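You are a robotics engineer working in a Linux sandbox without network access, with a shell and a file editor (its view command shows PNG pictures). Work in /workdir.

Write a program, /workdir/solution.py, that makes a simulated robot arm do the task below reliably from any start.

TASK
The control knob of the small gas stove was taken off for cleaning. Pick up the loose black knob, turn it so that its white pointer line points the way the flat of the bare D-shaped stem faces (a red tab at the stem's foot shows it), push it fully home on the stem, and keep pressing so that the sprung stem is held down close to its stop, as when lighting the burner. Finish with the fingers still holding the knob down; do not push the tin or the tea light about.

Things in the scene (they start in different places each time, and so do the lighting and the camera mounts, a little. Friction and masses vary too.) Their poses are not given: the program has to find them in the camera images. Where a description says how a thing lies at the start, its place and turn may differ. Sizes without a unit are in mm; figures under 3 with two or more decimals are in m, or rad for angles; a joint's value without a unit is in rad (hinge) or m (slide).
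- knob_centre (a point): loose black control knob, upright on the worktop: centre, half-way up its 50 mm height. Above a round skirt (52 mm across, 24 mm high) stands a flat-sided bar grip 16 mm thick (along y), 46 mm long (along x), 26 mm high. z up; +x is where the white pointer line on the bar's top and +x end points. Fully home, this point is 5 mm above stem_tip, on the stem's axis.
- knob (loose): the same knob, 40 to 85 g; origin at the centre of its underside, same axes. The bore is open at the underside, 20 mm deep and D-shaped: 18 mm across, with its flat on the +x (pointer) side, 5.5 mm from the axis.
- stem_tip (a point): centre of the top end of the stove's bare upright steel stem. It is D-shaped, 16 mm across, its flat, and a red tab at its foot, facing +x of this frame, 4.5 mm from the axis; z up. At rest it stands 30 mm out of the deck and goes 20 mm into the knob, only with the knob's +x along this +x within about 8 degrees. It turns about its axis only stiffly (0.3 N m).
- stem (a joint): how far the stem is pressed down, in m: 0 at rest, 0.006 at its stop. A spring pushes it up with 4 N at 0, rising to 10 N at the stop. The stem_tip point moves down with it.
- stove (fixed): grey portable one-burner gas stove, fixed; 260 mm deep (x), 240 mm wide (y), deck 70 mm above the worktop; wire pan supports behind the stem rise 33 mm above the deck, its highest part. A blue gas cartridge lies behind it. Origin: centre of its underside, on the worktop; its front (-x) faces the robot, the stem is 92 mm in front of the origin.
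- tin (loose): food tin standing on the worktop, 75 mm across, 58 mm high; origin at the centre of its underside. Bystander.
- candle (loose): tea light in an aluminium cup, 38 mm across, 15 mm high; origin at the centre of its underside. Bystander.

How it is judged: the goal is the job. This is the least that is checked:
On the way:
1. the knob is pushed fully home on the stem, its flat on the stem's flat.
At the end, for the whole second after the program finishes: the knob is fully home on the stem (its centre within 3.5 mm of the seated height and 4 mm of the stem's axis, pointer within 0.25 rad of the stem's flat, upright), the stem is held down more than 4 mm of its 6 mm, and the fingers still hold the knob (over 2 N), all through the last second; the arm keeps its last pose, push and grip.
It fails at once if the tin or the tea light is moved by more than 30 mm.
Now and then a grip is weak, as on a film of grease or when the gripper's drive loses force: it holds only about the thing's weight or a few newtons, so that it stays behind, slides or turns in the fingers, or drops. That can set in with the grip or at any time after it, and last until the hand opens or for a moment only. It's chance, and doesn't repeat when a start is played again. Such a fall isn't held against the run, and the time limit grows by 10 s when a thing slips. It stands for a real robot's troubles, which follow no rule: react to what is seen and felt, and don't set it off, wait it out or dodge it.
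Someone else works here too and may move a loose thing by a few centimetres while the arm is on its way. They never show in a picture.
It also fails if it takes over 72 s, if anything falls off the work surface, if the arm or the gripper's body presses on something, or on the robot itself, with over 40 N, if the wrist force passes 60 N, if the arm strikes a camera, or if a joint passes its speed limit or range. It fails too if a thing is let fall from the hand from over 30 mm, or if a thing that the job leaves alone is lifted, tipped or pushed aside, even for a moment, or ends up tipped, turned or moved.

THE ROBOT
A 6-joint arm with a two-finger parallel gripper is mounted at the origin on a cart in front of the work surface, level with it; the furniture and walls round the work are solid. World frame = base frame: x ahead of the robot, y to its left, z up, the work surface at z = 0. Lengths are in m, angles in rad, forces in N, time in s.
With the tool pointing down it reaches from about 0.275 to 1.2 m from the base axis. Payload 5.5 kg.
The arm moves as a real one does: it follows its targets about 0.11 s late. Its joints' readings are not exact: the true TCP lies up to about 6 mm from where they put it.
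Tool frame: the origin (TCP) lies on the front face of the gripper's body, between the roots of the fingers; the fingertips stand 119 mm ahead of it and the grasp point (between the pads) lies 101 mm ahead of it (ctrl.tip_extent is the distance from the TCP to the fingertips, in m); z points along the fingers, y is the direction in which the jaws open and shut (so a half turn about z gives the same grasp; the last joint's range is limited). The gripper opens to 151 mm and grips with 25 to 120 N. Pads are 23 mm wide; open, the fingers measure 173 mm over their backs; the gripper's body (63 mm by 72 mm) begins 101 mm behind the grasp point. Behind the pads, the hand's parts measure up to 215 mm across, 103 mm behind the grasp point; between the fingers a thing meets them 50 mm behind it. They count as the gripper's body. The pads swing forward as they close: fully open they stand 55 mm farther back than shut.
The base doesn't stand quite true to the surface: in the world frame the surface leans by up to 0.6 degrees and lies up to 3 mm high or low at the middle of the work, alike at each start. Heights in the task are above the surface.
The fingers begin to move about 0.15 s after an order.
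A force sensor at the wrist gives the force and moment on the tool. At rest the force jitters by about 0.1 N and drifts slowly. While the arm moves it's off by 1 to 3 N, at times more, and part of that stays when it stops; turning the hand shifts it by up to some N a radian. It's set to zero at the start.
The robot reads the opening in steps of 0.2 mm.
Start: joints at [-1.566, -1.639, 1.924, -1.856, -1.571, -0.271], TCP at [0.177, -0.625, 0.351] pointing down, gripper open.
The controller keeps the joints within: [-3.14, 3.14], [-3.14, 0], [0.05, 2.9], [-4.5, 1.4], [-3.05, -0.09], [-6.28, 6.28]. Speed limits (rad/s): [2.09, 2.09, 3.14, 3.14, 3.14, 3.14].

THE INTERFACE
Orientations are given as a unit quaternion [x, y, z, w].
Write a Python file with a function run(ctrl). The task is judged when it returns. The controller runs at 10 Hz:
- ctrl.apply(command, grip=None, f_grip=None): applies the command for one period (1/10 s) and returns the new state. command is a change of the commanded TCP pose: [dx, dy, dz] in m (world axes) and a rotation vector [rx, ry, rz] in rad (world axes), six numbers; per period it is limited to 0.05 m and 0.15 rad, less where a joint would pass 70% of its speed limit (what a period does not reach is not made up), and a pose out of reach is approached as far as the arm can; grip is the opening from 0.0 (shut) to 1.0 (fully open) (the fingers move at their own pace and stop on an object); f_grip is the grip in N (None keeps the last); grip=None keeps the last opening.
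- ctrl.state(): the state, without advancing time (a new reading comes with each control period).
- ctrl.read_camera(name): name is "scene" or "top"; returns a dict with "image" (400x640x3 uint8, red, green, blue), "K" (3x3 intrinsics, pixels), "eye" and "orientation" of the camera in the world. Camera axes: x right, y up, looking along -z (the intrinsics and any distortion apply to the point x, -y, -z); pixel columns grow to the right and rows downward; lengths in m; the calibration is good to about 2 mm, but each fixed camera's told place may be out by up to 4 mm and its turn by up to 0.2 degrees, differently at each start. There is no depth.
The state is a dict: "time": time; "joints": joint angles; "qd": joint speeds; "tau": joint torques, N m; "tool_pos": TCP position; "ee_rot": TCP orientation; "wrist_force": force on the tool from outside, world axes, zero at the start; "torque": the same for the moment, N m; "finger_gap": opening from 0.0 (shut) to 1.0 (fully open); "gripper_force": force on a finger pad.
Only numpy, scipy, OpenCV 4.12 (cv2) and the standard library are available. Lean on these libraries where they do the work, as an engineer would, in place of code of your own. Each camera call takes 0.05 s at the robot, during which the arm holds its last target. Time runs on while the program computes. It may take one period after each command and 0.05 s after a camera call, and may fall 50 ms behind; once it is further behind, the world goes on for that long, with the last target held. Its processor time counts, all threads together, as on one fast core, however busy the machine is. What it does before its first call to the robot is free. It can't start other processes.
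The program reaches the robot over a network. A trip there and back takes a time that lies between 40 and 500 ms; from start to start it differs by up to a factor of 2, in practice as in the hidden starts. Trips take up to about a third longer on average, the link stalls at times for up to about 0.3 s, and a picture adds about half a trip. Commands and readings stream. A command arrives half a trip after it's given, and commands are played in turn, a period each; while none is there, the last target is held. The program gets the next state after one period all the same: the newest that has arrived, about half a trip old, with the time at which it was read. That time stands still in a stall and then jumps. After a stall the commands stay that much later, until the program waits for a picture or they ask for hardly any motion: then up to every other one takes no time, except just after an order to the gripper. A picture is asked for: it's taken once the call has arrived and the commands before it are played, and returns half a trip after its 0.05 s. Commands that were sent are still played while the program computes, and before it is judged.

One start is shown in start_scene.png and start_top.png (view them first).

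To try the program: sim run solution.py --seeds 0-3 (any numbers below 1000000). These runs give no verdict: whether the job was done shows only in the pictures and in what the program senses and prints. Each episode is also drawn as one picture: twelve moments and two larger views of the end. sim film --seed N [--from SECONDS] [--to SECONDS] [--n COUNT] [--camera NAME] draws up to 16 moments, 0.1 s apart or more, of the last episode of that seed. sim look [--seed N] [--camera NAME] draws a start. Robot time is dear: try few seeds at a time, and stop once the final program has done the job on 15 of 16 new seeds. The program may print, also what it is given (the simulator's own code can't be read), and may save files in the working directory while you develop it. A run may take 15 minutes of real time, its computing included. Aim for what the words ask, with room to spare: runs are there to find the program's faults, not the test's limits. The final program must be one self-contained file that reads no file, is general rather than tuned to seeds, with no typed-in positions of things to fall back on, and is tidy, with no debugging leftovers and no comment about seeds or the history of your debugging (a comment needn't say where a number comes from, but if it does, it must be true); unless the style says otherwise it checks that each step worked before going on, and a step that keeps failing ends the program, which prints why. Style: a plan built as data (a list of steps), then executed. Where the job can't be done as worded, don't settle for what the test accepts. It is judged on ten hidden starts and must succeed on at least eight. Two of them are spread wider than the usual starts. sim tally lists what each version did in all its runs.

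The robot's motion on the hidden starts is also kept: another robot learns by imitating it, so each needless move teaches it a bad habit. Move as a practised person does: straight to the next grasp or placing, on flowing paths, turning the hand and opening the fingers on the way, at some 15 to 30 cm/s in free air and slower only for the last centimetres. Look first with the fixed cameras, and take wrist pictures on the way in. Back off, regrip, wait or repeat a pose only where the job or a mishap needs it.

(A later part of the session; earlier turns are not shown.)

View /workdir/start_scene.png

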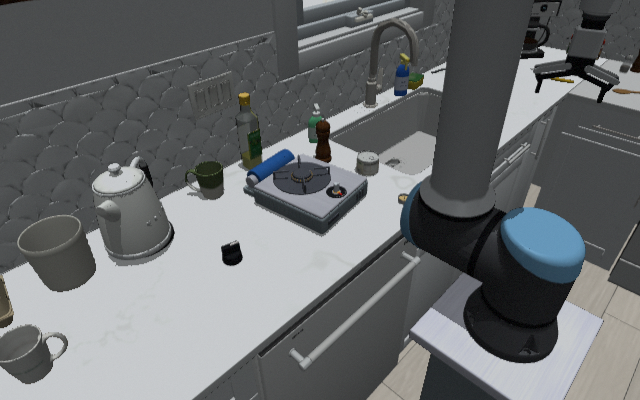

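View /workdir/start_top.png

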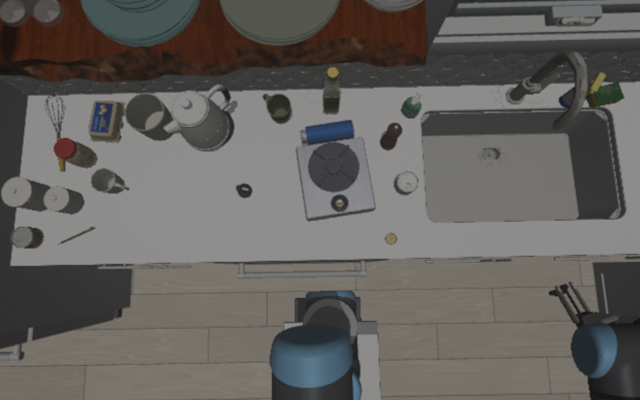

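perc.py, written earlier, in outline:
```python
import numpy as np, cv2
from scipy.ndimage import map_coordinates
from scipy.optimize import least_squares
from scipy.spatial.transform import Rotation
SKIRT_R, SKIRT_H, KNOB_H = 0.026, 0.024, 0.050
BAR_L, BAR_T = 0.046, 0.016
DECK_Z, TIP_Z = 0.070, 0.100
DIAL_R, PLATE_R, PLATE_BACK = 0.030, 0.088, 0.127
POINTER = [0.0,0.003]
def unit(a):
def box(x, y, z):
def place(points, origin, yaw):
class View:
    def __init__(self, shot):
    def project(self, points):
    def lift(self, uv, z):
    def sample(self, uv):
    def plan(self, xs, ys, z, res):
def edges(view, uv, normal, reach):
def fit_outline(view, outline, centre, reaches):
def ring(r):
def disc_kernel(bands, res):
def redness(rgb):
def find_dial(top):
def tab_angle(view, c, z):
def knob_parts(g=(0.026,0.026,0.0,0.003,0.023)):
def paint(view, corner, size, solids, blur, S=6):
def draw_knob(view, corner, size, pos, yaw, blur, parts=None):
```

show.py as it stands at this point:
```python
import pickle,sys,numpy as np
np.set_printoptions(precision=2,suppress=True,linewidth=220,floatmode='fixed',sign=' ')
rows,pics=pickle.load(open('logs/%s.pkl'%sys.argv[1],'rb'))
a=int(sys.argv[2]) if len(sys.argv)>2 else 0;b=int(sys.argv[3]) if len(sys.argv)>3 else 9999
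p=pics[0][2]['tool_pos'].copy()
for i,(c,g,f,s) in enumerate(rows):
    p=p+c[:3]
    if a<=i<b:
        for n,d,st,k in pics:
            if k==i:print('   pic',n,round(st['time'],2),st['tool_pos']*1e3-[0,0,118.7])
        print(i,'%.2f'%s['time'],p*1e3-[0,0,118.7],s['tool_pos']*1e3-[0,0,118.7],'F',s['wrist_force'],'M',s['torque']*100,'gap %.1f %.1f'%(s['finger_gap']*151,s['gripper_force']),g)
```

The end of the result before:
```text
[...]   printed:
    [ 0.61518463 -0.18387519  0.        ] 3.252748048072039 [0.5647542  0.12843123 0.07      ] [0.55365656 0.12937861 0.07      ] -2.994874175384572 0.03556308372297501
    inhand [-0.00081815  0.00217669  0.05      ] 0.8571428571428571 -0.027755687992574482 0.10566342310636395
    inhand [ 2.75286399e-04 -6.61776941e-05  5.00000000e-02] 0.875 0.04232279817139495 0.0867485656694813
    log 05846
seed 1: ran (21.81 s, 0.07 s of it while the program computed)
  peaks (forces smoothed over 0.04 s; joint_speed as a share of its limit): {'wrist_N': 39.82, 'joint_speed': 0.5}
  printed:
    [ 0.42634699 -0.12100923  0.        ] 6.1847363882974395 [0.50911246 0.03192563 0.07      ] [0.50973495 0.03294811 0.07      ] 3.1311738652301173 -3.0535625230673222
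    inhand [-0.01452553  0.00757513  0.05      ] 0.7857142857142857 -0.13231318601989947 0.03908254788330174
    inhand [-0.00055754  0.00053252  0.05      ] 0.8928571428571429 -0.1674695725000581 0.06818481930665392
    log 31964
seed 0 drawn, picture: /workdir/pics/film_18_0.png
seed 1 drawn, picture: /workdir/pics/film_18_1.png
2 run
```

View /workdir/pics/film_18_0.png

```bash
cd /workdir; python3 show.py 05846 30 80;  python3 show.py 05846 100
```

```bash
cd /workdir; python3 show.py 31964 46 64; python3 show.py 31964 100; cat > pv.py <<'E'
import pickle,sys,numpy as np,cv2
from perc import View
o=[]
for k in sys.argv[1:]:
  rows,pics=pickle.load(open('logs/%s.pkl'%k,'rb'))
  for n,d,st,i in pics[2:]:
    v=View(d);x,y=np.round(v.project(st['tool_pos']-[0,0,.13])).astype(int)
    im=cv2.copyMakeBorder(d['image'],60,60,60,60,0)[y+15:y+105,x+15:x+105,::-1]
    im=cv2.resize(im,None,fx=5,fy=5,interpolation=0);cv2.putText(im,'%s %s %.1f'%(k,n,st['time']),(5,20),0,.6,(0,255,255),2);o.append(im)
while len(o)%4:o.append(o[0]*0)
cv2.imwrite('z.png',np.vstack([np.hstack(o[i:i+4]) for i in range(0,len(o),4)]))
E
python3 pv.py 05846 31964
```

View /workdir/z.png

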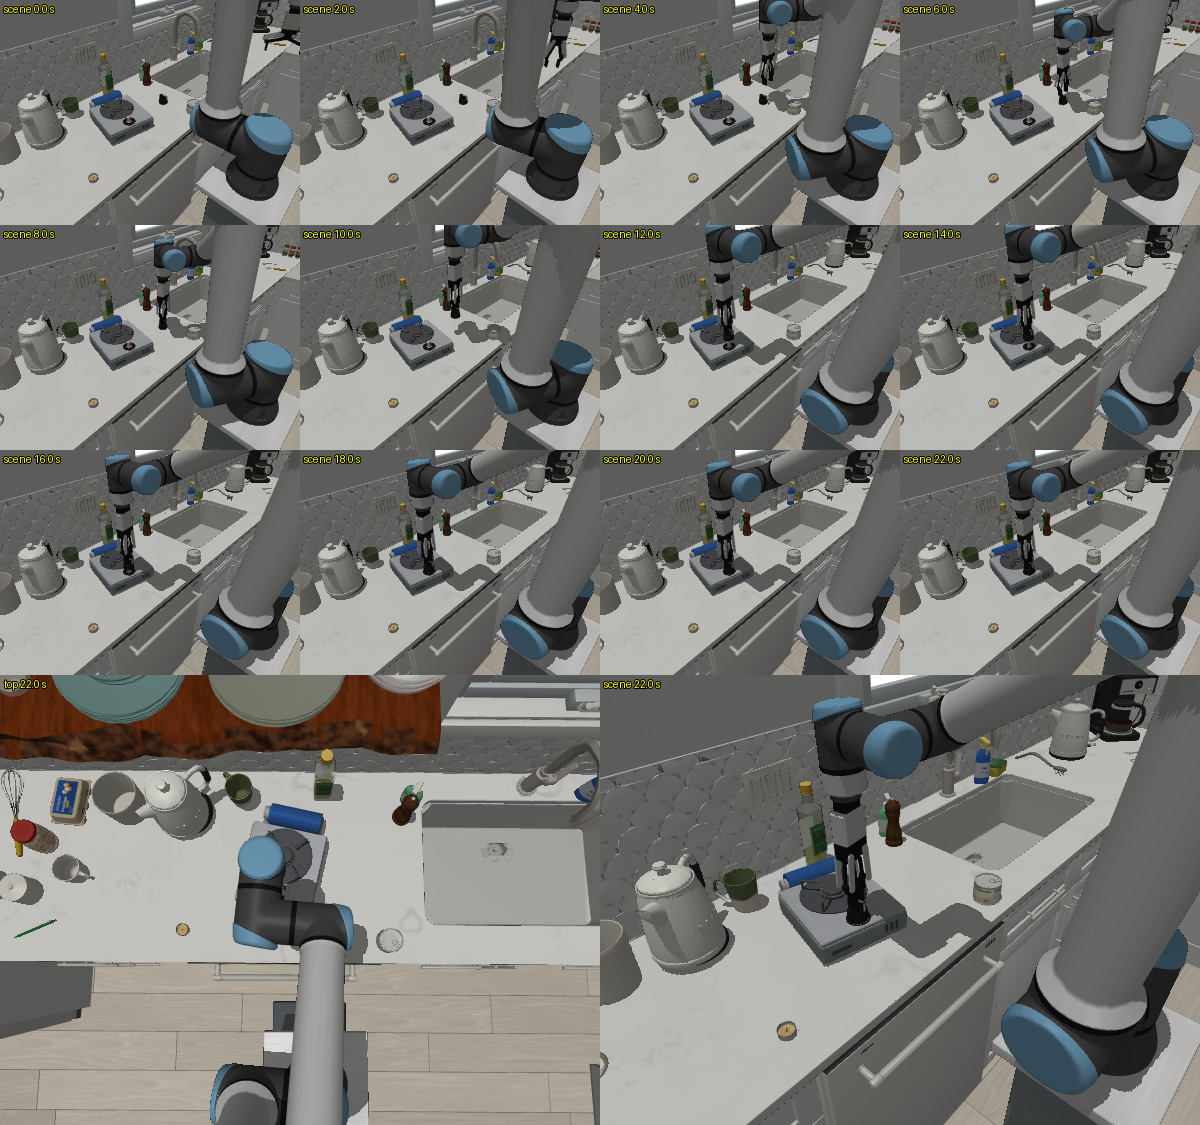

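```text
30 3.74 [ 599.32 -199.86  128.87] [ 571.25 -228.32  135.77] F [-3.94 -2.55 -0.32] M [-4.16 10.93  2.43] gap 48.4 0.0 0.32
31 3.83 [ 606.08 -193.05  127.22] [ 581.47 -217.98  133.26] F [-2.78 -2.10  0.50] M [-2.62 10.22  2.65] gap 48.4 0.0 0.32
32 3.94 [ 611.05 -188.04  126.01] [ 592.00 -207.31  130.72] F [-4.42 -1.09 -1.32] M [-2.93 11.58  2.38] gap 48.4 0.0 0.32
33 4.03 [ 614.13 -184.94  125.26] [ 599.51 -199.72  128.85] F [-4.62 -1.59  0.63] M [-3.93 10.27  3.19] gap 48.4 0.0 0.32
34 4.14 [ 615.18 -183.88  125.00] [ 606.56 -192.57  127.09] F [-3.82 -3.60 -0.69] M [-3.28 10.02  2.88] gap 48.4 0.0 0.32
35 4.22 [ 615.18 -183.88  125.00] [ 610.57 -188.51  126.11] F [-3.70 -2.81  0.27] M [-0.99  9.09  5.34] gap 48.4 0.0 None
36 4.33 [ 615.18 -183.88  125.00] [ 613.79 -185.25  125.31] F [-4.22 -2.01 -0.12] M [-2.29  8.38  4.47] gap 48.4 0.0 None
   pic scene 4.65 [ 615.19 -183.87  124.99]
   pic top 4.94 [ 615.19 -183.87  125.00]
37 5.03 [ 615.18 -183.88  123.25] [ 615.18 -183.88  125.00] F [-4.21 -2.35 -0.07] M [-6.57 13.80  2.97] gap 48.4 0.0 None
38 5.13 [ 615.18 -183.88  118.41] [ 615.18 -183.88  125.00] F [-4.38 -2.43 -0.05] M [-6.97 14.16  2.49] gap 48.4 0.0 None
39 5.24 [ 615.18 -183.88  111.09] [ 615.23 -183.90  124.19] F [-4.11 -2.81  0.36] M [-6.59 17.01  3.40] gap 48.4 0.0 None
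40 5.33 [ 615.18 -183.88  101.93] [ 615.29 -183.93  122.08] F [-4.13 -2.33 -0.13] M [-5.29 11.01  5.18] gap 48.4 0.0 None
41 5.44 [ 615.18 -183.88   91.52] [ 615.30 -183.94  115.85] F [-4.44 -2.24  0.69] M [-5.75 13.55  3.79] gap 48.4 0.0 None
42 5.54 [ 615.18 -183.88   80.50] [ 615.30 -183.94  108.01] F [-4.04 -2.12  0.99] M [-7.98 10.66  4.56] gap 48.4 0.0 None
43 5.64 [ 615.18 -183.88   69.48] [ 615.28 -183.93   99.11] F [-5.00 -2.36  0.40] M [-7.26 12.43  3.69] gap 48.4 0.0 None
44 5.72 [ 615.18 -183.88   59.07] [ 615.29 -183.93   90.58] F [-3.29 -3.24  1.04] M [-6.77 12.33  2.11] gap 48.4 0.0 None
45 5.83 [ 615.18 -183.88   49.91] [ 615.26 -183.92   78.75] F [-3.61 -3.19 -0.18] M [-6.54 12.57  5.06] gap 48.4 0.0 None
46 5.92 [ 615.18 -183.88   42.59] [ 615.23 -183.90   69.67] F [-3.55 -2.69  0.79] M [-7.54 13.21  3.16] gap 48.4 0.0 None
47 6.03 [ 615.18 -183.88   37.75] [ 615.19 -183.88   57.76] F [-3.94 -2.31  0.22] M [-9.09 12.43  3.36] gap 48.4 0.0 None
48 6.14 [ 615.18 -183.88   36.00] [ 615.15 -183.86   48.31] F [-4.81 -2.07  0.04] M [-7.23 13.79  3.31] gap 48.4 0.0 None
49 6.22 [ 615.18 -183.88   36.00] [ 615.11 -183.84   42.60] F [-4.74 -3.15  0.04] M [-7.86 13.29  3.62] gap 48.4 0.0 0
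50 6.33 [ 615.18 -183.88   36.00] [ 615.07 -183.81   37.84] F [-4.71 -2.58  0.19] M [-5.98 13.37  3.90] gap 48.4 0.0 0
51 6.43 [ 615.18 -183.88   36.00] [ 615.09 -183.82   36.20] F [-4.36 -2.32 -0.23] M [-7.12 10.96  3.23] gap 48.4 0.0 0
52 6.53 [ 615.18 -183.88   36.00] [ 615.15 -183.86   35.99] F [-4.24 -2.35 -0.09] M [-8.58 12.93  4.37] gap 42.0 0.0 0
53 6.63 [ 615.18 -183.88   36.00] [ 615.18 -183.87   35.99] F [-4.18 -2.17  0.12] M [-5.78 13.28  2.30] gap 24.7 0.0 0
54 6.74 [ 615.18 -183.88   36.00] [ 615.66 -184.17   36.73] F [-4.63 -1.60  7.73] M [ 15.39  43.82   2.55] gap 11.2 62.0 0
55 6.84 [ 615.18 -183.88   36.00] [ 615.66 -184.17   36.71] F [-5.37 -1.46  9.86] M [ 21.61  64.69   3.85] gap 11.2 62.4 0
56 6.94 [ 615.18 -183.88   36.00] [ 615.66 -184.17   36.71] F [-5.31 -1.51  9.77] M [ 21.87  63.99   3.98] gap 11.2 62.4 0
57 7.03 [ 615.18 -183.88   36.00] [ 615.66 -184.17   36.71] F [-5.23 -1.49  9.74] M [ 22.69  62.11   4.21] gap 11.2 62.4 0
58 7.14 [ 615.18 -183.88   36.00] [ 615.66 -184.17   36.71] F [-5.24 -1.53  9.88] M [ 21.62  64.83   3.10] gap 11.2 62.4 0
59 7.23 [ 615.18 -183.88   36.00] [ 615.66 -184.17   36.71] F [-5.26 -1.51  9.83] M [ 22.74  63.05   5.09] gap 11.2 62.4 0
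60 7.33 [ 615.18 -183.88   36.00] [ 615.66 -184.17   36.71] F [-5.36 -1.51  9.72] M [ 21.02  64.08   3.43] gap 11.2 62.4 0
   pic scene 7.65 [ 615.66 -184.17   36.71]
61 7.74 [ 615.18 -183.88   39.36] [ 615.66 -184.17   36.71] F [-5.30 -1.53  9.88] M [ 22.31  65.54   3.30] gap 11.2 62.4 None
62 7.86 [ 615.18 -183.88   48.48] [ 615.66 -184.17   36.73] F [-4.50 -1.87  8.12] M [  8.73  33.20   2.56] gap 11.2 62.3 None
63 7.96 [ 615.18 -183.88   61.92] [ 615.14 -183.86   37.73] F [-4.19 -2.05 -1.68] M [-4.88 12.22  4.35] gap 11.2 61.3 None
64 8.05 [ 615.18 -183.88   78.24] [ 614.97 -183.76   42.70] F [-4.63 -1.73 -1.76] M [-5.71 15.11  2.61] gap 11.2 61.3 None
65 8.14 [ 615.18 -183.88   96.00] [ 615.00 -183.78   51.27] F [-5.17 -2.85 -1.51] M [-6.70 15.03  2.68] gap 11.2 61.3 None
66 8.25 [ 615.18 -183.88  113.76] [ 615.08 -183.82   66.03] F [-3.74 -3.05 -1.25] M [-5.18 17.57  4.04] gap 11.2 61.3 None
67 8.36 [ 615.18 -183.88  130.08] [ 615.18 -183.88   82.89] F [-4.70 -4.44 -0.85] M [-6.74 12.03  2.63] gap 11.2 61.3 None
68 8.45 [ 615.18 -183.88  143.52] [ 615.23 -183.90   98.72] F [-5.74 -2.81 -0.41] M [-6.91 12.19  3.46] gap 11.2 61.3 None
69 8.55 [ 615.18 -183.88  152.64] [ 615.30 -183.94  116.07] F [-3.57 -3.13 -0.98] M [-5.56 11.33  3.74] gap 11.2 61.3 None
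70 8.64 [ 615.18 -183.88  156.00] [ 615.34 -183.96  130.57] F [-4.13 -4.53 -0.83] M [-8.41 11.88  5.09] gap 11.2 61.3 None
71 8.75 [ 615.05 -183.03  156.00] [ 615.35 -183.97  144.39] F [-2.91 -2.06  0.38] M [-6.76 12.64  3.55] gap 11.2 61.3 None
72 8.85 [ 614.65 -180.58  156.00] [ 615.37 -183.98  152.45] F [-4.80 -1.96 -0.60] M [-7.75 12.90  3.22] gap 11.2 61.3 None
73 8.95 [ 614.01 -176.60  156.00] [ 615.28 -183.69  155.57] F [-4.77 -2.74 -0.40] M [-8.50 12.25  4.07] gap 11.2 61.3 None
74 9.06 [ 613.14 -171.22  156.00] [ 614.95 -182.25  155.97] F [-4.61 -2.85 -0.52] M [-10.22  11.90   3.56] gap 11.2 61.3 None
75 9.14 [ 612.06 -164.54  156.00] [ 614.54 -179.97  155.95] F [-3.78 -2.65 -0.19] M [-10.54  12.11   1.97] gap 11.2 61.3 None
76 9.26 [ 610.79 -156.66  156.00] [ 613.75 -175.09  155.94] F [-3.89 -2.65 -0.51] M [-9.81 12.92  3.41] gap 11.2 61.3 None
77 9.35 [ 609.34 -147.68  156.00] [ 612.92 -169.93  155.93] F [-3.71 -2.60 -0.72] M [-10.07  10.90   4.38] gap 11.2 61.3 None
78 9.45 [ 607.73 -137.71  156.00] [ 611.82 -163.08  155.93] F [-3.97 -2.44  0.11] M [-10.84  14.10   3.87] gap 11.2 61.3 None
79 9.55 [ 605.98 -126.86  156.00] [ 610.53 -155.03  155.94] F [-3.61 -2.59 -1.19] M [-9.34 11.62  2.67] gap 11.2 61.3 None
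100 11.66 [ 565.93  121.15  156.00] [ 568.85  102.98  155.94] F [-3.94 -3.16  0.28] M [-5.02 15.06  3.76] gap 11.2 61.3 None
101 11.74 [ 565.29  125.13  156.00] [ 567.81  109.37  155.94] F [-3.58 -3.88 -0.44] M [-4.31 13.08  3.22] gap 11.2 61.3 None
102 11.83 [ 564.89  127.59  156.00] [ 566.82  115.44  155.94] F [-4.73 -2.78 -0.66] M [-3.62 15.43  3.14] gap 11.2 61.3 None
103 11.95 [ 564.75  128.43  156.00] [ 565.83  121.56  155.95] F [-3.08 -2.79 -0.96] M [-4.71 14.40  4.08] gap 11.2 61.3 None
104 12.03 [ 564.75  128.43  156.00] [ 565.30  124.76  155.94] F [-4.37 -2.90 -1.10] M [-3.37 11.87  3.93] gap 11.2 61.3 None
105 12.16 [ 564.75  128.43  156.00] [ 564.85  127.57  155.94] F [-4.05 -2.19 -0.95] M [-4.40 14.14  4.16] gap 11.2 61.3 None
106 12.24 [ 564.75  128.43  156.00] [ 564.74  128.26  155.94] F [-4.11 -2.17 -0.72] M [-3.86 15.21  2.89] gap 11.2 61.3 None
   pic scene 12.57 [ 564.72  128.43  155.94]
   pic top 12.85 [ 564.72  128.43  155.94]
107 12.95 [ 564.84  128.20  156.00] [ 564.71  128.43  155.94] F [-4.27 -2.41 -0.64] M [-6.61 13.79  4.26] gap 11.2 61.3 None
108 13.05 [ 565.04  127.66  156.00] [ 564.72  128.43  155.94] F [-4.19 -2.43 -0.59] M [-6.28 12.15  2.14] gap 11.2 61.3 None
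109 13.13 [ 565.28  127.02  156.00] [ 564.76  128.29  155.94] F [-4.22 -2.39 -0.41] M [-6.07 13.56  3.11] gap 11.2 61.3 None
110 13.24 [ 565.49  126.48  156.00] [ 564.86  128.05  155.94] F [-4.19 -2.31 -0.67] M [-4.74 14.54  4.43] gap 11.2 61.3 None
111 13.34 [ 565.57  126.25  156.00] [ 565.05  127.54  155.94] F [-4.11 -2.44 -0.54] M [-5.58 14.99  3.36] gap 11.2 61.3 None
112 13.44 [ 565.57  126.25  156.00] [ 565.27  126.95  155.94] F [-4.44 -2.16 -0.42] M [-7.84 12.64  2.97] gap 11.2 61.3 None
113 13.54 [ 565.57  126.25  156.00] [ 565.45  126.50  155.94] F [-4.42 -2.21 -0.58] M [-6.07 14.47  4.98] gap 11.2 61.3 None
114 13.65 [ 565.57  126.25  156.00] [ 565.52  126.29  155.94] F [-4.29 -2.32 -0.69] M [-8.13 13.44  5.04] gap 11.2 61.3 None
   pic scene 13.94 [ 565.53  126.26  155.94]
115 14.06 [ 565.57  126.25  154.44] [ 565.53  126.26  155.94] F [-4.27 -2.34 -0.57] M [-5.36 12.13  2.84] gap 11.2 61.3 None
116 14.16 [ 565.57  126.25  150.72] [ 565.54  126.26  155.93] F [-4.27 -2.32 -0.45] M [-5.77 15.28  3.02] gap 11.2 61.3 None
117 14.23 [ 565.57  126.25  146.28] [ 565.58  126.26  155.51] F [-4.34 -2.38 -0.41] M [-5.88 13.12  3.24] gap 11.2 61.3 None
118 14.32 [ 565.57  126.25  142.56] [ 565.62  126.25  153.77] F [-4.15 -2.15 -0.29] M [-6.66 11.29  5.57] gap 11.2 61.3 None
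119 14.45 [ 565.57  126.25  141.00] [ 565.59  126.25  149.18] F [-4.09 -2.21 -0.95] M [-5.85  9.70  3.94] gap 11.2 61.3 None
120 14.56 [ 565.57  126.25  141.00] [ 565.53  126.26  145.23] F [-3.87 -2.50 -0.44] M [-6.80 13.54  3.89] gap 11.2 61.3 None
121 14.64 [ 565.57  126.25  141.00] [ 565.48  126.26  142.70] F [-4.20 -2.64 -1.00] M [-5.87 13.69  4.50] gap 11.2 61.3 None
122 14.74 [ 565.57  126.25  140.30] [ 565.46  126.26  141.18] F [-4.28 -2.50 -0.93] M [-6.26 11.69  3.66] gap 11.2 61.3 None
123 14.86 [ 565.57  126.25  139.60] [ 565.51  126.26  140.94] F [-4.27 -2.46 -0.60] M [-7.56 15.17  2.91] gap 11.2 61.3 None
124 14.94 [ 565.57  126.25  138.90] [ 565.55  126.26  140.78] F [-4.30 -2.60 -0.42] M [-7.55 13.83  3.21] gap 11.2 61.3 None
125 15.05 [ 565.57  126.25  138.20] [ 565.54  126.26  140.13] F [-4.33 -2.57 -0.26] M [-6.50 13.08  3.94] gap 11.2 61.3 None
126 15.15 [ 565.57  126.25  137.50] [ 565.53  126.26  139.43] F [-4.58 -2.16 -0.55] M [-8.30 12.19  4.75] gap 11.2 61.3 None
127 15.26 [ 565.57  126.25  136.80] [ 565.53  126.26  138.67] F [-4.29 -2.46 -0.57] M [-6.47 15.43  4.16] gap 11.2 61.3 None
128 15.35 [ 565.57  126.25  136.10] [ 565.53  126.25  138.03] F [-4.09 -2.68 -0.64] M [-7.00 13.94  2.97] gap 11.2 61.3 None
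129 15.45 [ 565.57  126.25  135.40] [ 565.53  126.26  137.33] F [-3.98 -2.25 -0.29] M [-6.25 13.02  3.04] gap 11.2 61.3 None
130 15.55 [ 565.57  126.25  134.70] [ 565.53  126.26  136.63] F [-4.27 -2.80 -0.68] M [-7.61 12.58  3.11] gap 11.2 61.3 None
131 15.65 [ 565.57  126.25  134.00] [ 565.53  126.26  135.93] F [-3.80 -2.85 -0.64] M [-7.17 13.60  3.17] gap 11.2 61.3 None
132 15.76 [ 565.57  126.25  133.30] [ 565.53  126.26  135.17] F [-3.68 -2.41 -0.50] M [-6.80 13.68  3.69] gap 11.2 61.3 None
133 15.84 [ 565.57  126.25  132.60] [ 565.53  126.26  134.59] F [-3.98 -2.18 -0.62] M [-5.75 13.65  3.01] gap 11.2 61.3 None
134 15.96 [ 565.57  126.25  131.90] [ 565.53  126.25  133.77] F [-4.10 -2.23 -0.68] M [-6.17 14.07  3.55] gap 11.2 61.3 None
135 16.03 [ 565.57  126.25  131.20] [ 565.53  126.26  133.25] F [-3.95 -2.44 -0.36] M [-7.54 13.84  3.71] gap 11.2 61.3 None
136 16.15 [ 565.57  126.25  130.50] [ 565.53  126.25  132.43] F [-3.99 -2.33 -0.66] M [-5.93 13.54  3.60] gap 11.2 61.3 None
137 16.26 [ 565.57  126.25  129.80] [ 565.53  126.26  131.67] F [-4.05 -2.48 -0.59] M [-6.36 13.49  3.98] gap 11.2 61.3 None
138 16.36 [ 565.57  126.25  129.10] [ 565.53  126.25  130.97] F [-4.00 -2.64 -0.48] M [-5.52 12.51  2.75] gap 11.2 61.3 None
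139 16.40 [ 565.57  126.25  128.40] [ 565.53  126.26  130.68] F [-4.59 -2.65 -0.33] M [-6.36 13.70  5.02] gap 11.2 61.3 None
140 16.54 [ 565.57  126.25  127.70] [ 565.53  126.26  129.69] F [-4.32 -2.38 -0.58] M [-7.95 11.71  3.64] gap 11.2 61.3 None
141 16.66 [ 565.57  126.25  127.00] [ 565.53  126.26  129.02] F [-4.20 -2.33 -0.35] M [-6.24 13.12  3.73] gap 11.2 61.3 None
142 16.75 [ 565.57  126.25  126.30] [ 565.54  126.26  128.45] F [-4.31 -2.25 -0.41] M [-5.44 14.25  2.12] gap 11.2 61.3 None
143 16.86 [ 565.57  126.25  125.60] [ 565.53  126.25  127.71] F [-3.97 -2.58 -0.38] M [-7.59 13.77  3.23] gap 11.2 61.3 None
144 16.94 [ 565.57  126.25  124.90] [ 565.53  126.26  127.12] F [-4.16 -2.65 -0.59] M [-7.63 14.85  4.99] gap 11.2 61.3 None
145 17.04 [ 565.57  126.25  124.20] [ 565.53  126.26  126.42] F [-4.21 -2.80 -0.16] M [-7.49 13.09  5.58] gap 11.2 61.3 None
146 17.15 [ 565.57  126.25  123.50] [ 565.53  126.26  125.67] F [-4.30 -2.28 -0.18] M [-7.40 12.80  2.63] gap 11.2 61.3 None
147 17.25 [ 565.57  126.25  122.80] [ 565.53  126.26  124.96] F [-4.35 -2.45 -0.30] M [-6.60 12.07  2.97] gap 11.2 61.3 None
148 17.36 [ 565.57  126.25  122.10] [ 565.53  126.26  124.21] F [-4.35 -2.68 -0.58] M [-8.08 13.21  1.66] gap 11.2 61.3 None
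149 17.45 [ 565.57  126.25  121.40] [ 565.53  126.26  123.57] F [-4.27 -2.51 -0.70] M [-7.28 13.58  4.09] gap 11.2 61.3 None
150 17.54 [ 565.57  126.25  120.70] [ 565.53  126.26  122.92] F [-4.14 -2.32 -0.77] M [-8.18 13.91  4.40] gap 11.2 61.3 None
151 17.63 [ 565.57  126.25  120.00] [ 565.53  126.26  122.28] F [-4.14 -2.14 -0.92] M [-7.11 13.90  4.88] gap 11.2 61.3 None
152 17.75 [ 565.57  126.25  119.30] [ 565.53  126.26  121.46] F [-4.31 -2.47 -0.70] M [-7.49 12.87  5.45] gap 11.2 61.3 None
153 17.84 [ 565.57  126.25  118.60] [ 565.53  126.26  120.83] F [-4.14 -2.21 -0.43] M [-8.94 13.12  3.51] gap 11.2 61.3 None
154 17.95 [ 565.57  126.25  117.90] [ 565.53  126.26  120.06] F [-4.29 -1.89 -0.31] M [-6.98 13.20  2.51] gap 11.2 61.3 None
155 18.04 [ 565.57  126.25  117.20] [ 565.53  126.26  119.42] F [-4.24 -2.42 -0.43] M [-6.53 13.56  3.81] gap 11.2 61.3 None
156 18.16 [ 565.57  126.25  116.50] [ 565.53  126.26  118.61] F [-4.24 -2.50 -0.63] M [-5.25 13.43  2.76] gap 11.2 61.3 None
157 18.25 [ 565.57  126.25  115.80] [ 565.53  126.26  117.97] F [-4.53 -2.67 -0.62] M [-6.72 13.56  4.29] gap 11.2 61.3 None
158 18.35 [ 565.57  126.25  115.10] [ 565.53  126.26  117.27] F [-3.97 -2.47 -0.34] M [-8.43 13.05  4.90] gap 11.2 61.3 None
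159 18.45 [ 565.57  126.25  114.40] [ 565.58  126.25  116.64] F [-5.06 -2.43  3.28] M [-5.38 44.81  4.47] gap 11.2 61.6 None
160 18.56 [ 565.57  126.25  113.70] [ 565.70  126.24  116.07] F [-5.44 -2.34  4.23] M [-4.50 51.25  2.69] gap 11.2 61.7 None
161 18.65 [ 565.57  126.25  113.00] [ 565.72  126.25  115.47] F [-5.41 -2.17  3.98] M [-3.27 62.06  4.69] gap 11.2 61.8 None
162 18.74 [ 565.57  126.25  112.30] [ 565.74  126.24  114.86] F [-5.48 -2.44  5.15] M [-2.10 63.63  2.57] gap 11.2 61.9 None
163 18.86 [ 565.57  126.25  111.60] [ 565.78  126.24  114.10] F [-5.62 -1.88  5.52] M [-2.80 74.85  3.65] gap 11.2 62.0 None
164 18.95 [ 565.57  126.25  110.90] [ 565.80  126.24  113.50] F [-5.68 -2.11  6.03] M [-3.67 82.32  2.84] gap 11.2 62.1 None
165 19.02 [ 565.57  126.25  110.20] [ 565.82  126.24  113.01] F [-5.93 -2.52  6.56] M [-1.93 83.40  3.43] gap 11.2 62.2 None
166 19.14 [ 565.57  126.25  109.50] [ 565.85  126.24  112.24] F [-6.20 -2.51  7.49] M [-1.98 92.32  3.55] gap 11.2 62.3 None
167 19.26 [ 565.57  126.25  108.80] [ 565.89  126.24  111.48] F [-6.59 -2.19  8.13] M [   0.02  100.45    3.79] gap 11.2 62.4 None
168 19.35 [ 565.57  126.25  108.10] [ 565.90  126.24  110.87] F [-6.43 -2.38  8.28] M [ -1.42 108.01   3.54] gap 11.2 62.5 None
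169 19.44 [ 565.57  126.25  107.40] [ 566.04  126.23  110.41] F [-7.90 -1.96 15.31] M [   2.47  166.57    4.01] gap 11.2 63.4 None
170 19.54 [ 565.57  126.25  107.40] [ 566.30  126.22  110.20] F [-11.59  -2.13  24.98] M [   9.06  330.34    5.21] gap 11.2 64.7 None
171 19.65 [ 565.57  126.25  107.40] [ 566.52  126.21  109.97] F [-16.06  -1.63  35.47] M [  15.88  521.40    5.79] gap 11.2 66.2 None
172 19.73 [ 565.57  126.25  107.40] [ 566.66  126.21  109.82] F [-19.15  -1.68  42.09] M [  19.04  644.99    6.59] gap 11.2 67.1 None
173 19.86 [ 565.57  126.25  107.40] [ 566.73  126.21  109.78] F [-20.25  -1.70  43.84] M [  18.42  698.95    7.32] gap 11.2 67.3 None
174 19.95 [ 565.57  126.25  107.40] [ 566.72  126.22  109.78] F [-20.39  -1.73  43.80] M [  19.59  700.94    7.11] gap 11.2 67.3 None
175 20.05 [ 565.57  126.25  107.40] [ 566.72  126.21  109.78] F [-20.40  -1.73  43.57] M [  19.61  700.17    7.18] gap 11.2 67.3 None
176 20.14 [ 565.57  126.25  107.40] [ 566.72  126.22  109.78] F [-20.38  -1.81  43.71] M [  18.24  699.97    6.09] gap 11.2 67.3 None
177 20.26 [ 565.57  126.25  107.40] [ 566.72  126.22  109.78] F [-20.24  -1.61  43.70] M [  19.28  701.15    5.36] gap 11.2 67.3 None
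```

```text
46 5.88 [ 426.35 -121.01   42.59] [ 426.40 -121.05   66.13] F [ 0.81  2.63 -0.39] M [ 0.78 -2.71  5.80] gap 48.4 0.0 None
47 5.97 [ 426.35 -121.01   37.75] [ 426.42 -121.07   57.04] F [-0.25  2.28 -0.39] M [ 1.56 -1.81  4.43] gap 48.4 0.0 None
48 6.08 [ 426.35 -121.01   36.00] [ 426.33 -121.00   48.33] F [ 1.43  1.76  0.78] M [ 0.84 -1.35  4.06] gap 48.4 0.0 None
49 6.18 [ 426.35 -121.01   36.00] [ 426.29 -120.97   41.23] F [ 1.04  2.80 -0.05] M [ 1.09 -1.98  4.39] gap 48.4 0.0 0
50 6.28 [ 426.35 -121.01   36.00] [ 426.24 -120.93   37.65] F [ 0.81  2.76  0.05] M [ 1.31 -1.89  4.53] gap 48.4 0.0 0
51 6.38 [ 426.35 -121.01   36.00] [ 426.26 -120.95   36.21] F [ 0.58  2.90 -0.22] M [ 3.34  0.03  4.19] gap 48.4 0.0 0
52 6.48 [ 426.35 -121.01   36.00] [ 426.32 -120.99   36.00] F [ 0.91  2.66 -0.12] M [ 0.94 -1.48  4.43] gap 36.7 0.0 0
53 6.58 [ 426.35 -121.01   36.00] [ 426.35 -121.03   36.01] F [ 0.73  2.76  0.29] M [-3.19 -1.58  3.14] gap 21.9 0.1 0
54 6.68 [ 426.35 -121.01   36.00] [ 426.86 -121.42   36.71] F [-0.60  3.52  9.99] M [ 38.51  60.24   6.40] gap 11.2 62.1 0
55 6.78 [ 426.35 -121.01   36.00] [ 426.85 -121.42   36.70] F [-0.55  3.67 11.72] M [ 41.43  59.10   7.52] gap 11.2 62.3 0
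56 6.88 [ 426.35 -121.01   36.00] [ 426.85 -121.42   36.70] F [-0.59  3.77 11.67] M [ 40.24  59.70   5.81] gap 11.2 62.3 0
57 6.97 [ 426.35 -121.01   36.00] [ 426.85 -121.42   36.70] F [-0.52  3.64 11.76] M [ 39.34  59.03   5.16] gap 11.2 62.3 0
58 7.07 [ 426.35 -121.01   36.00] [ 426.85 -121.42   36.70] F [-0.56  3.73 11.58] M [ 39.63  58.81   5.66] gap 11.2 62.3 0
59 7.18 [ 426.35 -121.01   36.00] [ 426.85 -121.42   36.70] F [-0.65  3.58 11.60] M [ 40.37  58.52   6.27] gap 11.2 62.3 0
60 7.28 [ 426.35 -121.01   36.00] [ 426.85 -121.42   36.70] F [-0.54  3.60 11.57] M [ 40.47  59.81   6.59] gap 11.2 62.3 0
   pic scene 7.59 [ 426.85 -121.42   36.70]
61 7.69 [ 426.35 -121.01   39.36] [ 426.85 -121.41   36.70] F [-0.61  3.62 11.52] M [ 40.80  60.00   5.74] gap 11.2 62.3 None
62 7.78 [ 426.35 -121.01   48.48] [ 426.85 -121.42   36.70] F [-0.58  3.58 11.58] M [ 38.61  57.51   5.77] gap 11.2 62.3 None
63 7.89 [ 426.35 -121.01   61.92] [ 426.35 -121.02   37.54] F [ 0.83  2.91 -1.49] M [ 2.52 -0.78  4.80] gap 11.2 61.3 None
100 11.59 [ 507.18   28.36  156.00] [ 502.16   19.12  155.96] F [-4.86  0.85 -0.70] M [ 2.90  0.02 -1.39] gap 11.2 61.3 None
101 11.68 [ 508.24   30.31  156.00] [ 504.03   22.59  155.99] F [-4.46 -0.21 -0.83] M [ 2.82 -1.05 -0.98] gap 11.2 61.3 None
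102 11.79 [ 508.89   31.51  156.00] [ 505.90   26.04  155.96] F [-2.93  1.36 -0.44] M [ 3.22 -0.76 -0.12] gap 11.2 61.3 None
103 11.88 [ 509.11   31.93  156.00] [ 507.16   28.38  155.96] F [-4.39  1.51  0.56] M [ 2.89  0.19  0.10] gap 11.2 61.3 None
104 11.98 [ 509.11   31.93  156.00] [ 508.18   30.26  155.96] F [-3.18  0.05 -0.52] M [ 3.87 -1.03 -1.07] gap 11.2 61.3 None
105 12.08 [ 509.11   31.93  156.00] [ 508.79   31.39  155.95] F [-3.25  1.18 -1.20] M [ 2.42 -0.95 -0.93] gap 11.2 61.3 None
106 12.18 [ 509.11   31.93  156.00] [ 509.03   31.84  155.95] F [-3.76  1.16 -0.32] M [ 2.49 -0.15 -0.03] gap 11.2 61.3 None
   pic scene 12.51 [ 509.08   31.94  155.95]
   pic top 12.8 [ 509.08   31.94  155.95]
107 12.91 [ 510.62   31.14  156.00] [ 509.08   31.94  155.96] F [-3.78  1.04 -0.47] M [ 2.72 -0.49  0.46] gap 11.2 61.3 None
108 13.01 [ 514.22   29.26  156.00] [ 509.09   31.93  155.95] F [-4.01  1.01 -0.31] M [ 3.69  4.07  0.15] gap 11.2 61.3 None
109 13.10 [ 518.52   27.02  156.00] [ 509.73   31.57  155.95] F [-3.96  1.48 -0.32] M [ 3.20  1.98  0.23] gap 11.2 61.4 None
110 13.20 [ 522.13   25.14  156.00] [ 511.55   30.65  155.95] F [-4.19  1.31  0.12] M [ 5.71  5.92  0.53] gap 11.2 61.4 None
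111 13.30 [ 523.64   24.35  156.00] [ 515.02   28.85  155.94] F [-3.33  1.89 -0.18] M [ 1.79  2.63 -0.14] gap 11.2 61.4 None
112 13.40 [ 523.64   24.35  156.00] [ 518.98   26.78  155.97] F [-3.75  0.90 -0.64] M [ 1.34  0.73 -0.59] gap 11.2 61.4 None
113 13.50 [ 523.64   24.35  156.00] [ 522.02   25.18  156.02] F [-3.87  1.10 -0.47] M [-2.04 -3.09  0.91] gap 11.2 61.4 None
114 13.61 [ 523.64   24.35  156.00] [ 523.39   24.46  155.96] F [-3.46  0.82 -0.55] M [ 0.02 -2.73 -0.74] gap 11.2 61.4 None
   pic scene 13.91 [ 523.61   24.36  155.95]
115 14.02 [ 523.64   24.35  154.44] [ 523.61   24.36  155.96] F [-3.75  1.17 -0.64] M [ 0.47  0.52  1.79] gap 11.2 61.4 None
116 14.12 [ 523.64   24.35  150.72] [ 523.61   24.36  155.94] F [-3.74  1.13 -0.45] M [ 2.16  0.21  0.86] gap 11.2 61.4 None
117 14.22 [ 523.64   24.35  146.28] [ 523.65   24.35  155.21] F [-3.93  0.92  0.03] M [ 2.04  1.00 -0.60] gap 11.2 61.4 None
118 14.32 [ 523.64   24.35  142.56] [ 523.68   24.34  152.76] F [-3.88  1.31 -0.22] M [ 2.18  1.87  0.16] gap 11.2 61.4 None
119 14.42 [ 523.64   24.35  141.00] [ 523.66   24.35  149.12] F [-4.07  1.11 -0.65] M [ 1.06 -0.35 -0.70] gap 11.2 61.4 None
120 14.51 [ 523.64   24.35  141.00] [ 523.62   24.36  145.41] F [-4.00  1.75 -1.09] M [ 2.28  1.67 -0.68] gap 11.2 61.4 None
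121 14.61 [ 523.64   24.35  141.00] [ 523.55   24.38  142.35] F [-3.53  1.39 -0.57] M [ 0.87  1.82 -0.16] gap 11.2 61.4 None
122 14.72 [ 523.64   24.35  140.30] [ 523.54   24.38  141.08] F [-3.80  1.09 -0.46] M [ 0.45  1.16 -0.01] gap 11.2 61.4 None
123 14.82 [ 523.64   24.35  139.60] [ 523.59   24.36  140.95] F [-3.73  1.01 -0.39] M [ 1.80  2.00  0.96] gap 11.2 61.4 None
124 14.92 [ 523.64   24.35  138.90] [ 523.62   24.36  140.67] F [-3.70  1.26 -0.30] M [ 0.60  3.04 -0.67] gap 11.2 61.4 None
125 15.02 [ 523.64   24.35  138.20] [ 523.61   24.36  140.03] F [-3.77  0.72 -0.27] M [ 2.94 -0.21 -0.19] gap 11.2 61.4 None
126 15.12 [ 523.64   24.35  137.50] [ 523.61   24.36  139.33] F [-3.91  1.06 -0.39] M [ 0.93  0.45 -0.66] gap 11.2 61.4 None
127 15.21 [ 523.64   24.35  136.80] [ 523.61   24.36  138.69] F [-3.88  0.84 -0.59] M [ 2.21  1.15 -0.08] gap 11.2 61.4 None
128 15.31 [ 523.64   24.35  136.10] [ 523.61   24.36  137.98] F [-3.79  1.24 -0.72] M [ 2.33  0.13  0.01] gap 11.2 61.4 None
129 15.42 [ 523.64   24.35  135.40] [ 523.61   24.36  137.23] F [-3.49  0.92 -0.12] M [ 1.90  2.45  2.74] gap 11.2 61.4 None
130 15.52 [ 523.64   24.35  134.70] [ 523.61   24.36  136.53] F [-3.64  1.29 -0.30] M [ 2.03  0.61  0.35] gap 11.2 61.4 None
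131 15.62 [ 523.64   24.35  134.00] [ 523.61   24.36  135.83] F [-3.77  1.02 -0.44] M [ 0.63  0.87 -0.77] gap 11.2 61.4 None
132 15.72 [ 523.64   24.35  133.30] [ 523.61   24.36  135.13] F [-3.70  1.17 -0.67] M [ 1.94  0.44 -0.58] gap 11.2 61.4 None
133 15.81 [ 523.64   24.35  132.60] [ 523.60   24.36  134.53] F [-3.63  1.24 -0.64] M [ 1.79 -0.48 -1.61] gap 11.2 61.4 None
134 15.91 [ 523.64   24.35  131.90] [ 523.61   24.36  133.84] F [-3.76  1.15 -0.57] M [ 1.89 -0.65  0.82] gap 11.2 61.4 None
135 16.00 [ 523.64   24.35  131.20] [ 523.61   24.36  133.20] F [-3.65  0.75 -0.39] M [ 1.78  1.13 -0.59] gap 11.2 61.4 None
136 16.11 [ 523.64   24.35  130.50] [ 523.61   24.36  132.44] F [-4.10  0.64 -0.56] M [ 1.07  0.81 -0.62] gap 11.2 61.4 None
137 16.22 [ 523.64   24.35  129.80] [ 523.61   24.36  131.69] F [-4.03  0.90 -0.51] M [ 1.66  1.41  0.88] gap 11.2 61.4 None
138 16.32 [ 523.64   24.35  129.10] [ 523.61   24.36  130.99] F [-3.55  1.34 -0.29] M [ 2.70  1.95 -0.32] gap 11.2 61.4 None
139 16.41 [ 523.64   24.35  128.40] [ 523.61   24.36  130.34] F [-3.73  1.05 -0.47] M [ 0.97  1.47  0.32] gap 11.2 61.4 None
140 16.52 [ 523.64   24.35  127.70] [ 523.61   24.36  129.59] F [-4.03  0.98 -0.51] M [ 2.86  1.32  0.04] gap 11.2 61.4 None
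141 16.62 [ 523.64   24.35  127.00] [ 523.61   24.36  128.89] F [-3.53  1.11 -0.34] M [ 2.37  2.25 -0.87] gap 11.2 61.4 None
142 16.72 [ 523.64   24.35  126.30] [ 523.61   24.36  128.19] F [-3.81  1.25 -0.36] M [ 1.54  0.77  0.49] gap 11.2 61.4 None
143 16.82 [ 523.64   24.35  125.60] [ 523.60   24.36  127.49] F [-3.86  1.23 -0.52] M [ 1.34  0.88  1.15] gap 11.2 61.4 None
144 16.91 [ 523.64   24.35  124.90] [ 523.61   24.36  126.85] F [-3.57  1.00 -0.45] M [ 1.31  0.23 -0.08] gap 11.2 61.4 None
145 17.02 [ 523.64   24.35  124.20] [ 523.61   24.36  126.09] F [-3.65  1.13 -0.35] M [ 0.93  0.25  0.30] gap 11.2 61.4 None
146 17.11 [ 523.64   24.35  123.50] [ 523.61   24.36  125.45] F [-3.78  1.09 -0.39] M [ 2.57  1.29  1.46] gap 11.2 61.4 None
147 17.22 [ 523.64   24.35  122.80] [ 523.61   24.36  124.69] F [-3.73  1.21 -0.64] M [ 0.90  0.31  1.91] gap 11.2 61.4 None
148 17.31 [ 523.64   24.35  122.10] [ 523.61   24.36  124.04] F [-3.55  1.03 -0.71] M [ 2.31  0.96 -0.47] gap 11.2 61.4 None
149 17.42 [ 523.64   24.35  121.40] [ 523.61   24.36  123.29] F [-3.85  0.99 -0.62] M [ 1.23  0.35  1.77] gap 11.2 61.4 None
150 17.52 [ 523.64   24.35  120.70] [ 523.61   24.36  122.59] F [-3.44  1.19 -0.52] M [ 1.37  2.05  0.80] gap 11.2 61.4 None
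151 17.61 [ 523.64   24.35  120.00] [ 523.61   24.36  121.95] F [-4.06  1.19 -0.38] M [ 0.32  0.71 -0.40] gap 11.2 61.4 None
152 17.70 [ 523.64   24.35  119.30] [ 523.61   24.36  121.30] F [-3.51  1.50 -0.64] M [ 0.93  0.62  0.49] gap 11.2 61.4 None
153 17.79 [ 523.64   24.35  118.60] [ 523.61   24.36  120.66] F [-3.62  1.17 -0.56] M [ 1.59  0.67 -1.12] gap 11.2 61.4 None
154 17.92 [ 523.64   24.35  117.90] [ 523.61   24.36  119.79] F [-3.40  1.34 -0.42] M [ 2.38  0.19  0.58] gap 11.2 61.4 None
155 18.02 [ 523.64   24.35  117.20] [ 523.61   24.36  119.09] F [-3.75  1.24 -0.36] M [ 3.01  0.13  0.00] gap 11.2 61.4 None
156 18.12 [ 523.64   24.35  116.50] [ 523.61   24.36  118.39] F [-3.47  1.11 -0.33] M [ 0.90  2.21  1.45] gap 11.2 61.4 None
157 18.19 [ 523.64   24.35  115.80] [ 523.60   24.36  117.86] F [-3.46  1.14 -0.09] M [ 0.90 -0.08  0.54] gap 11.2 61.4 None
158 18.32 [ 523.64   24.35  115.10] [ 523.64   24.35  117.03] F [-3.97  1.46  3.13] M [ 9.10 24.65 -1.10] gap 11.2 61.7 None
159 18.42 [ 523.64   24.35  114.40] [ 523.73   24.33  116.50] F [-4.87  1.29  3.80] M [ 16.88  51.84   0.56] gap 11.2 61.8 None
160 18.51 [ 523.64   24.35  113.70] [ 523.75   24.32  115.90] F [-5.27  1.51  4.39] M [19.12 62.53 -0.41] gap 11.2 61.9 None
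161 18.61 [ 523.64   24.35  113.00] [ 523.77   24.32  115.27] F [-5.25  1.72  4.89] M [ 21.23  70.46   0.29] gap 11.2 62.0 None
162 18.71 [ 523.64   24.35  112.30] [ 523.78   24.32  114.62] F [-5.47  1.24  5.55] M [24.54 79.27 -0.60] gap 11.2 62.1 None
163 18.82 [ 523.64   24.35  111.60] [ 523.81   24.31  113.90] F [-5.72  1.48  6.20] M [27.65 89.32 -0.80] gap 11.2 62.2 None
164 18.92 [ 523.64   24.35  110.90] [ 523.82   24.31  113.24] F [-5.94  1.55  6.84] M [31.30 98.28 -0.29] gap 11.2 62.3 None
165 19.02 [ 523.64   24.35  110.20] [ 523.84   24.31  112.57] F [-6.10  1.71  7.53] M [ 31.61 104.76  -1.56] gap 11.2 62.4 None
166 19.12 [ 523.64   24.35  109.50] [ 523.86   24.30  111.91] F [-6.48  1.61  7.87] M [ 35.52 117.61  -0.46] gap 11.2 62.5 None
167 19.22 [ 523.64   24.35  108.80] [ 523.88   24.30  111.24] F [-6.48  1.77  8.97] M [ 37.19 125.08  -1.92] gap 11.2 62.6 None
168 19.30 [ 523.64   24.35  108.10] [ 523.94   24.28  110.74] F [-7.51  2.17 13.81] M [ 54.97 172.75  -1.27] gap 11.2 63.3 None
169 19.41 [ 523.64   24.35  108.10] [ 524.21   24.21  110.47] F [-10.84   3.18  23.54] M [ 97.29 325.30  -4.24] gap 11.2 64.6 None
170 19.52 [ 523.64   24.35  108.10] [ 524.45   24.16  110.20] F [-14.71   4.45  33.52] M [141.05 489.86  -5.10] gap 11.2 66.0 None
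171 19.62 [ 523.64   24.35  108.10] [ 524.61   24.12  110.07] F [-16.20   4.67  37.24] M [153.60 554.71  -9.21] gap 11.2 66.5 None
172 19.71 [ 523.64   24.35  108.10] [ 524.64   24.11  110.06] F [-16.52   4.69  37.64] M [159.10 570.64  -9.66] gap 11.2 66.6 None
173 19.81 [ 523.64   24.35  108.10] [ 524.64   24.12  110.06] F [-16.50   4.61  37.65] M [156.67 572.58  -9.66] gap 11.2 66.6 None
174 19.89 [ 523.64   24.35  108.10] [ 524.64   24.12  110.06] F [-16.51   4.85  37.51] M [158.29 573.26 -10.71] gap 11.2 66.6 None
175 20.02 [ 523.64   24.35  108.10] [ 524.64   24.12  110.06] F [-16.54   4.73  37.60] M [156.62 572.59  -9.42] gap 11.2 66.6 None
176 20.11 [ 523.64   24.35  108.10] [ 524.64   24.12  110.06] F [-16.50   4.78  37.58] M [157.76 570.10 -10.34] gap 11.2 66.6 None
```

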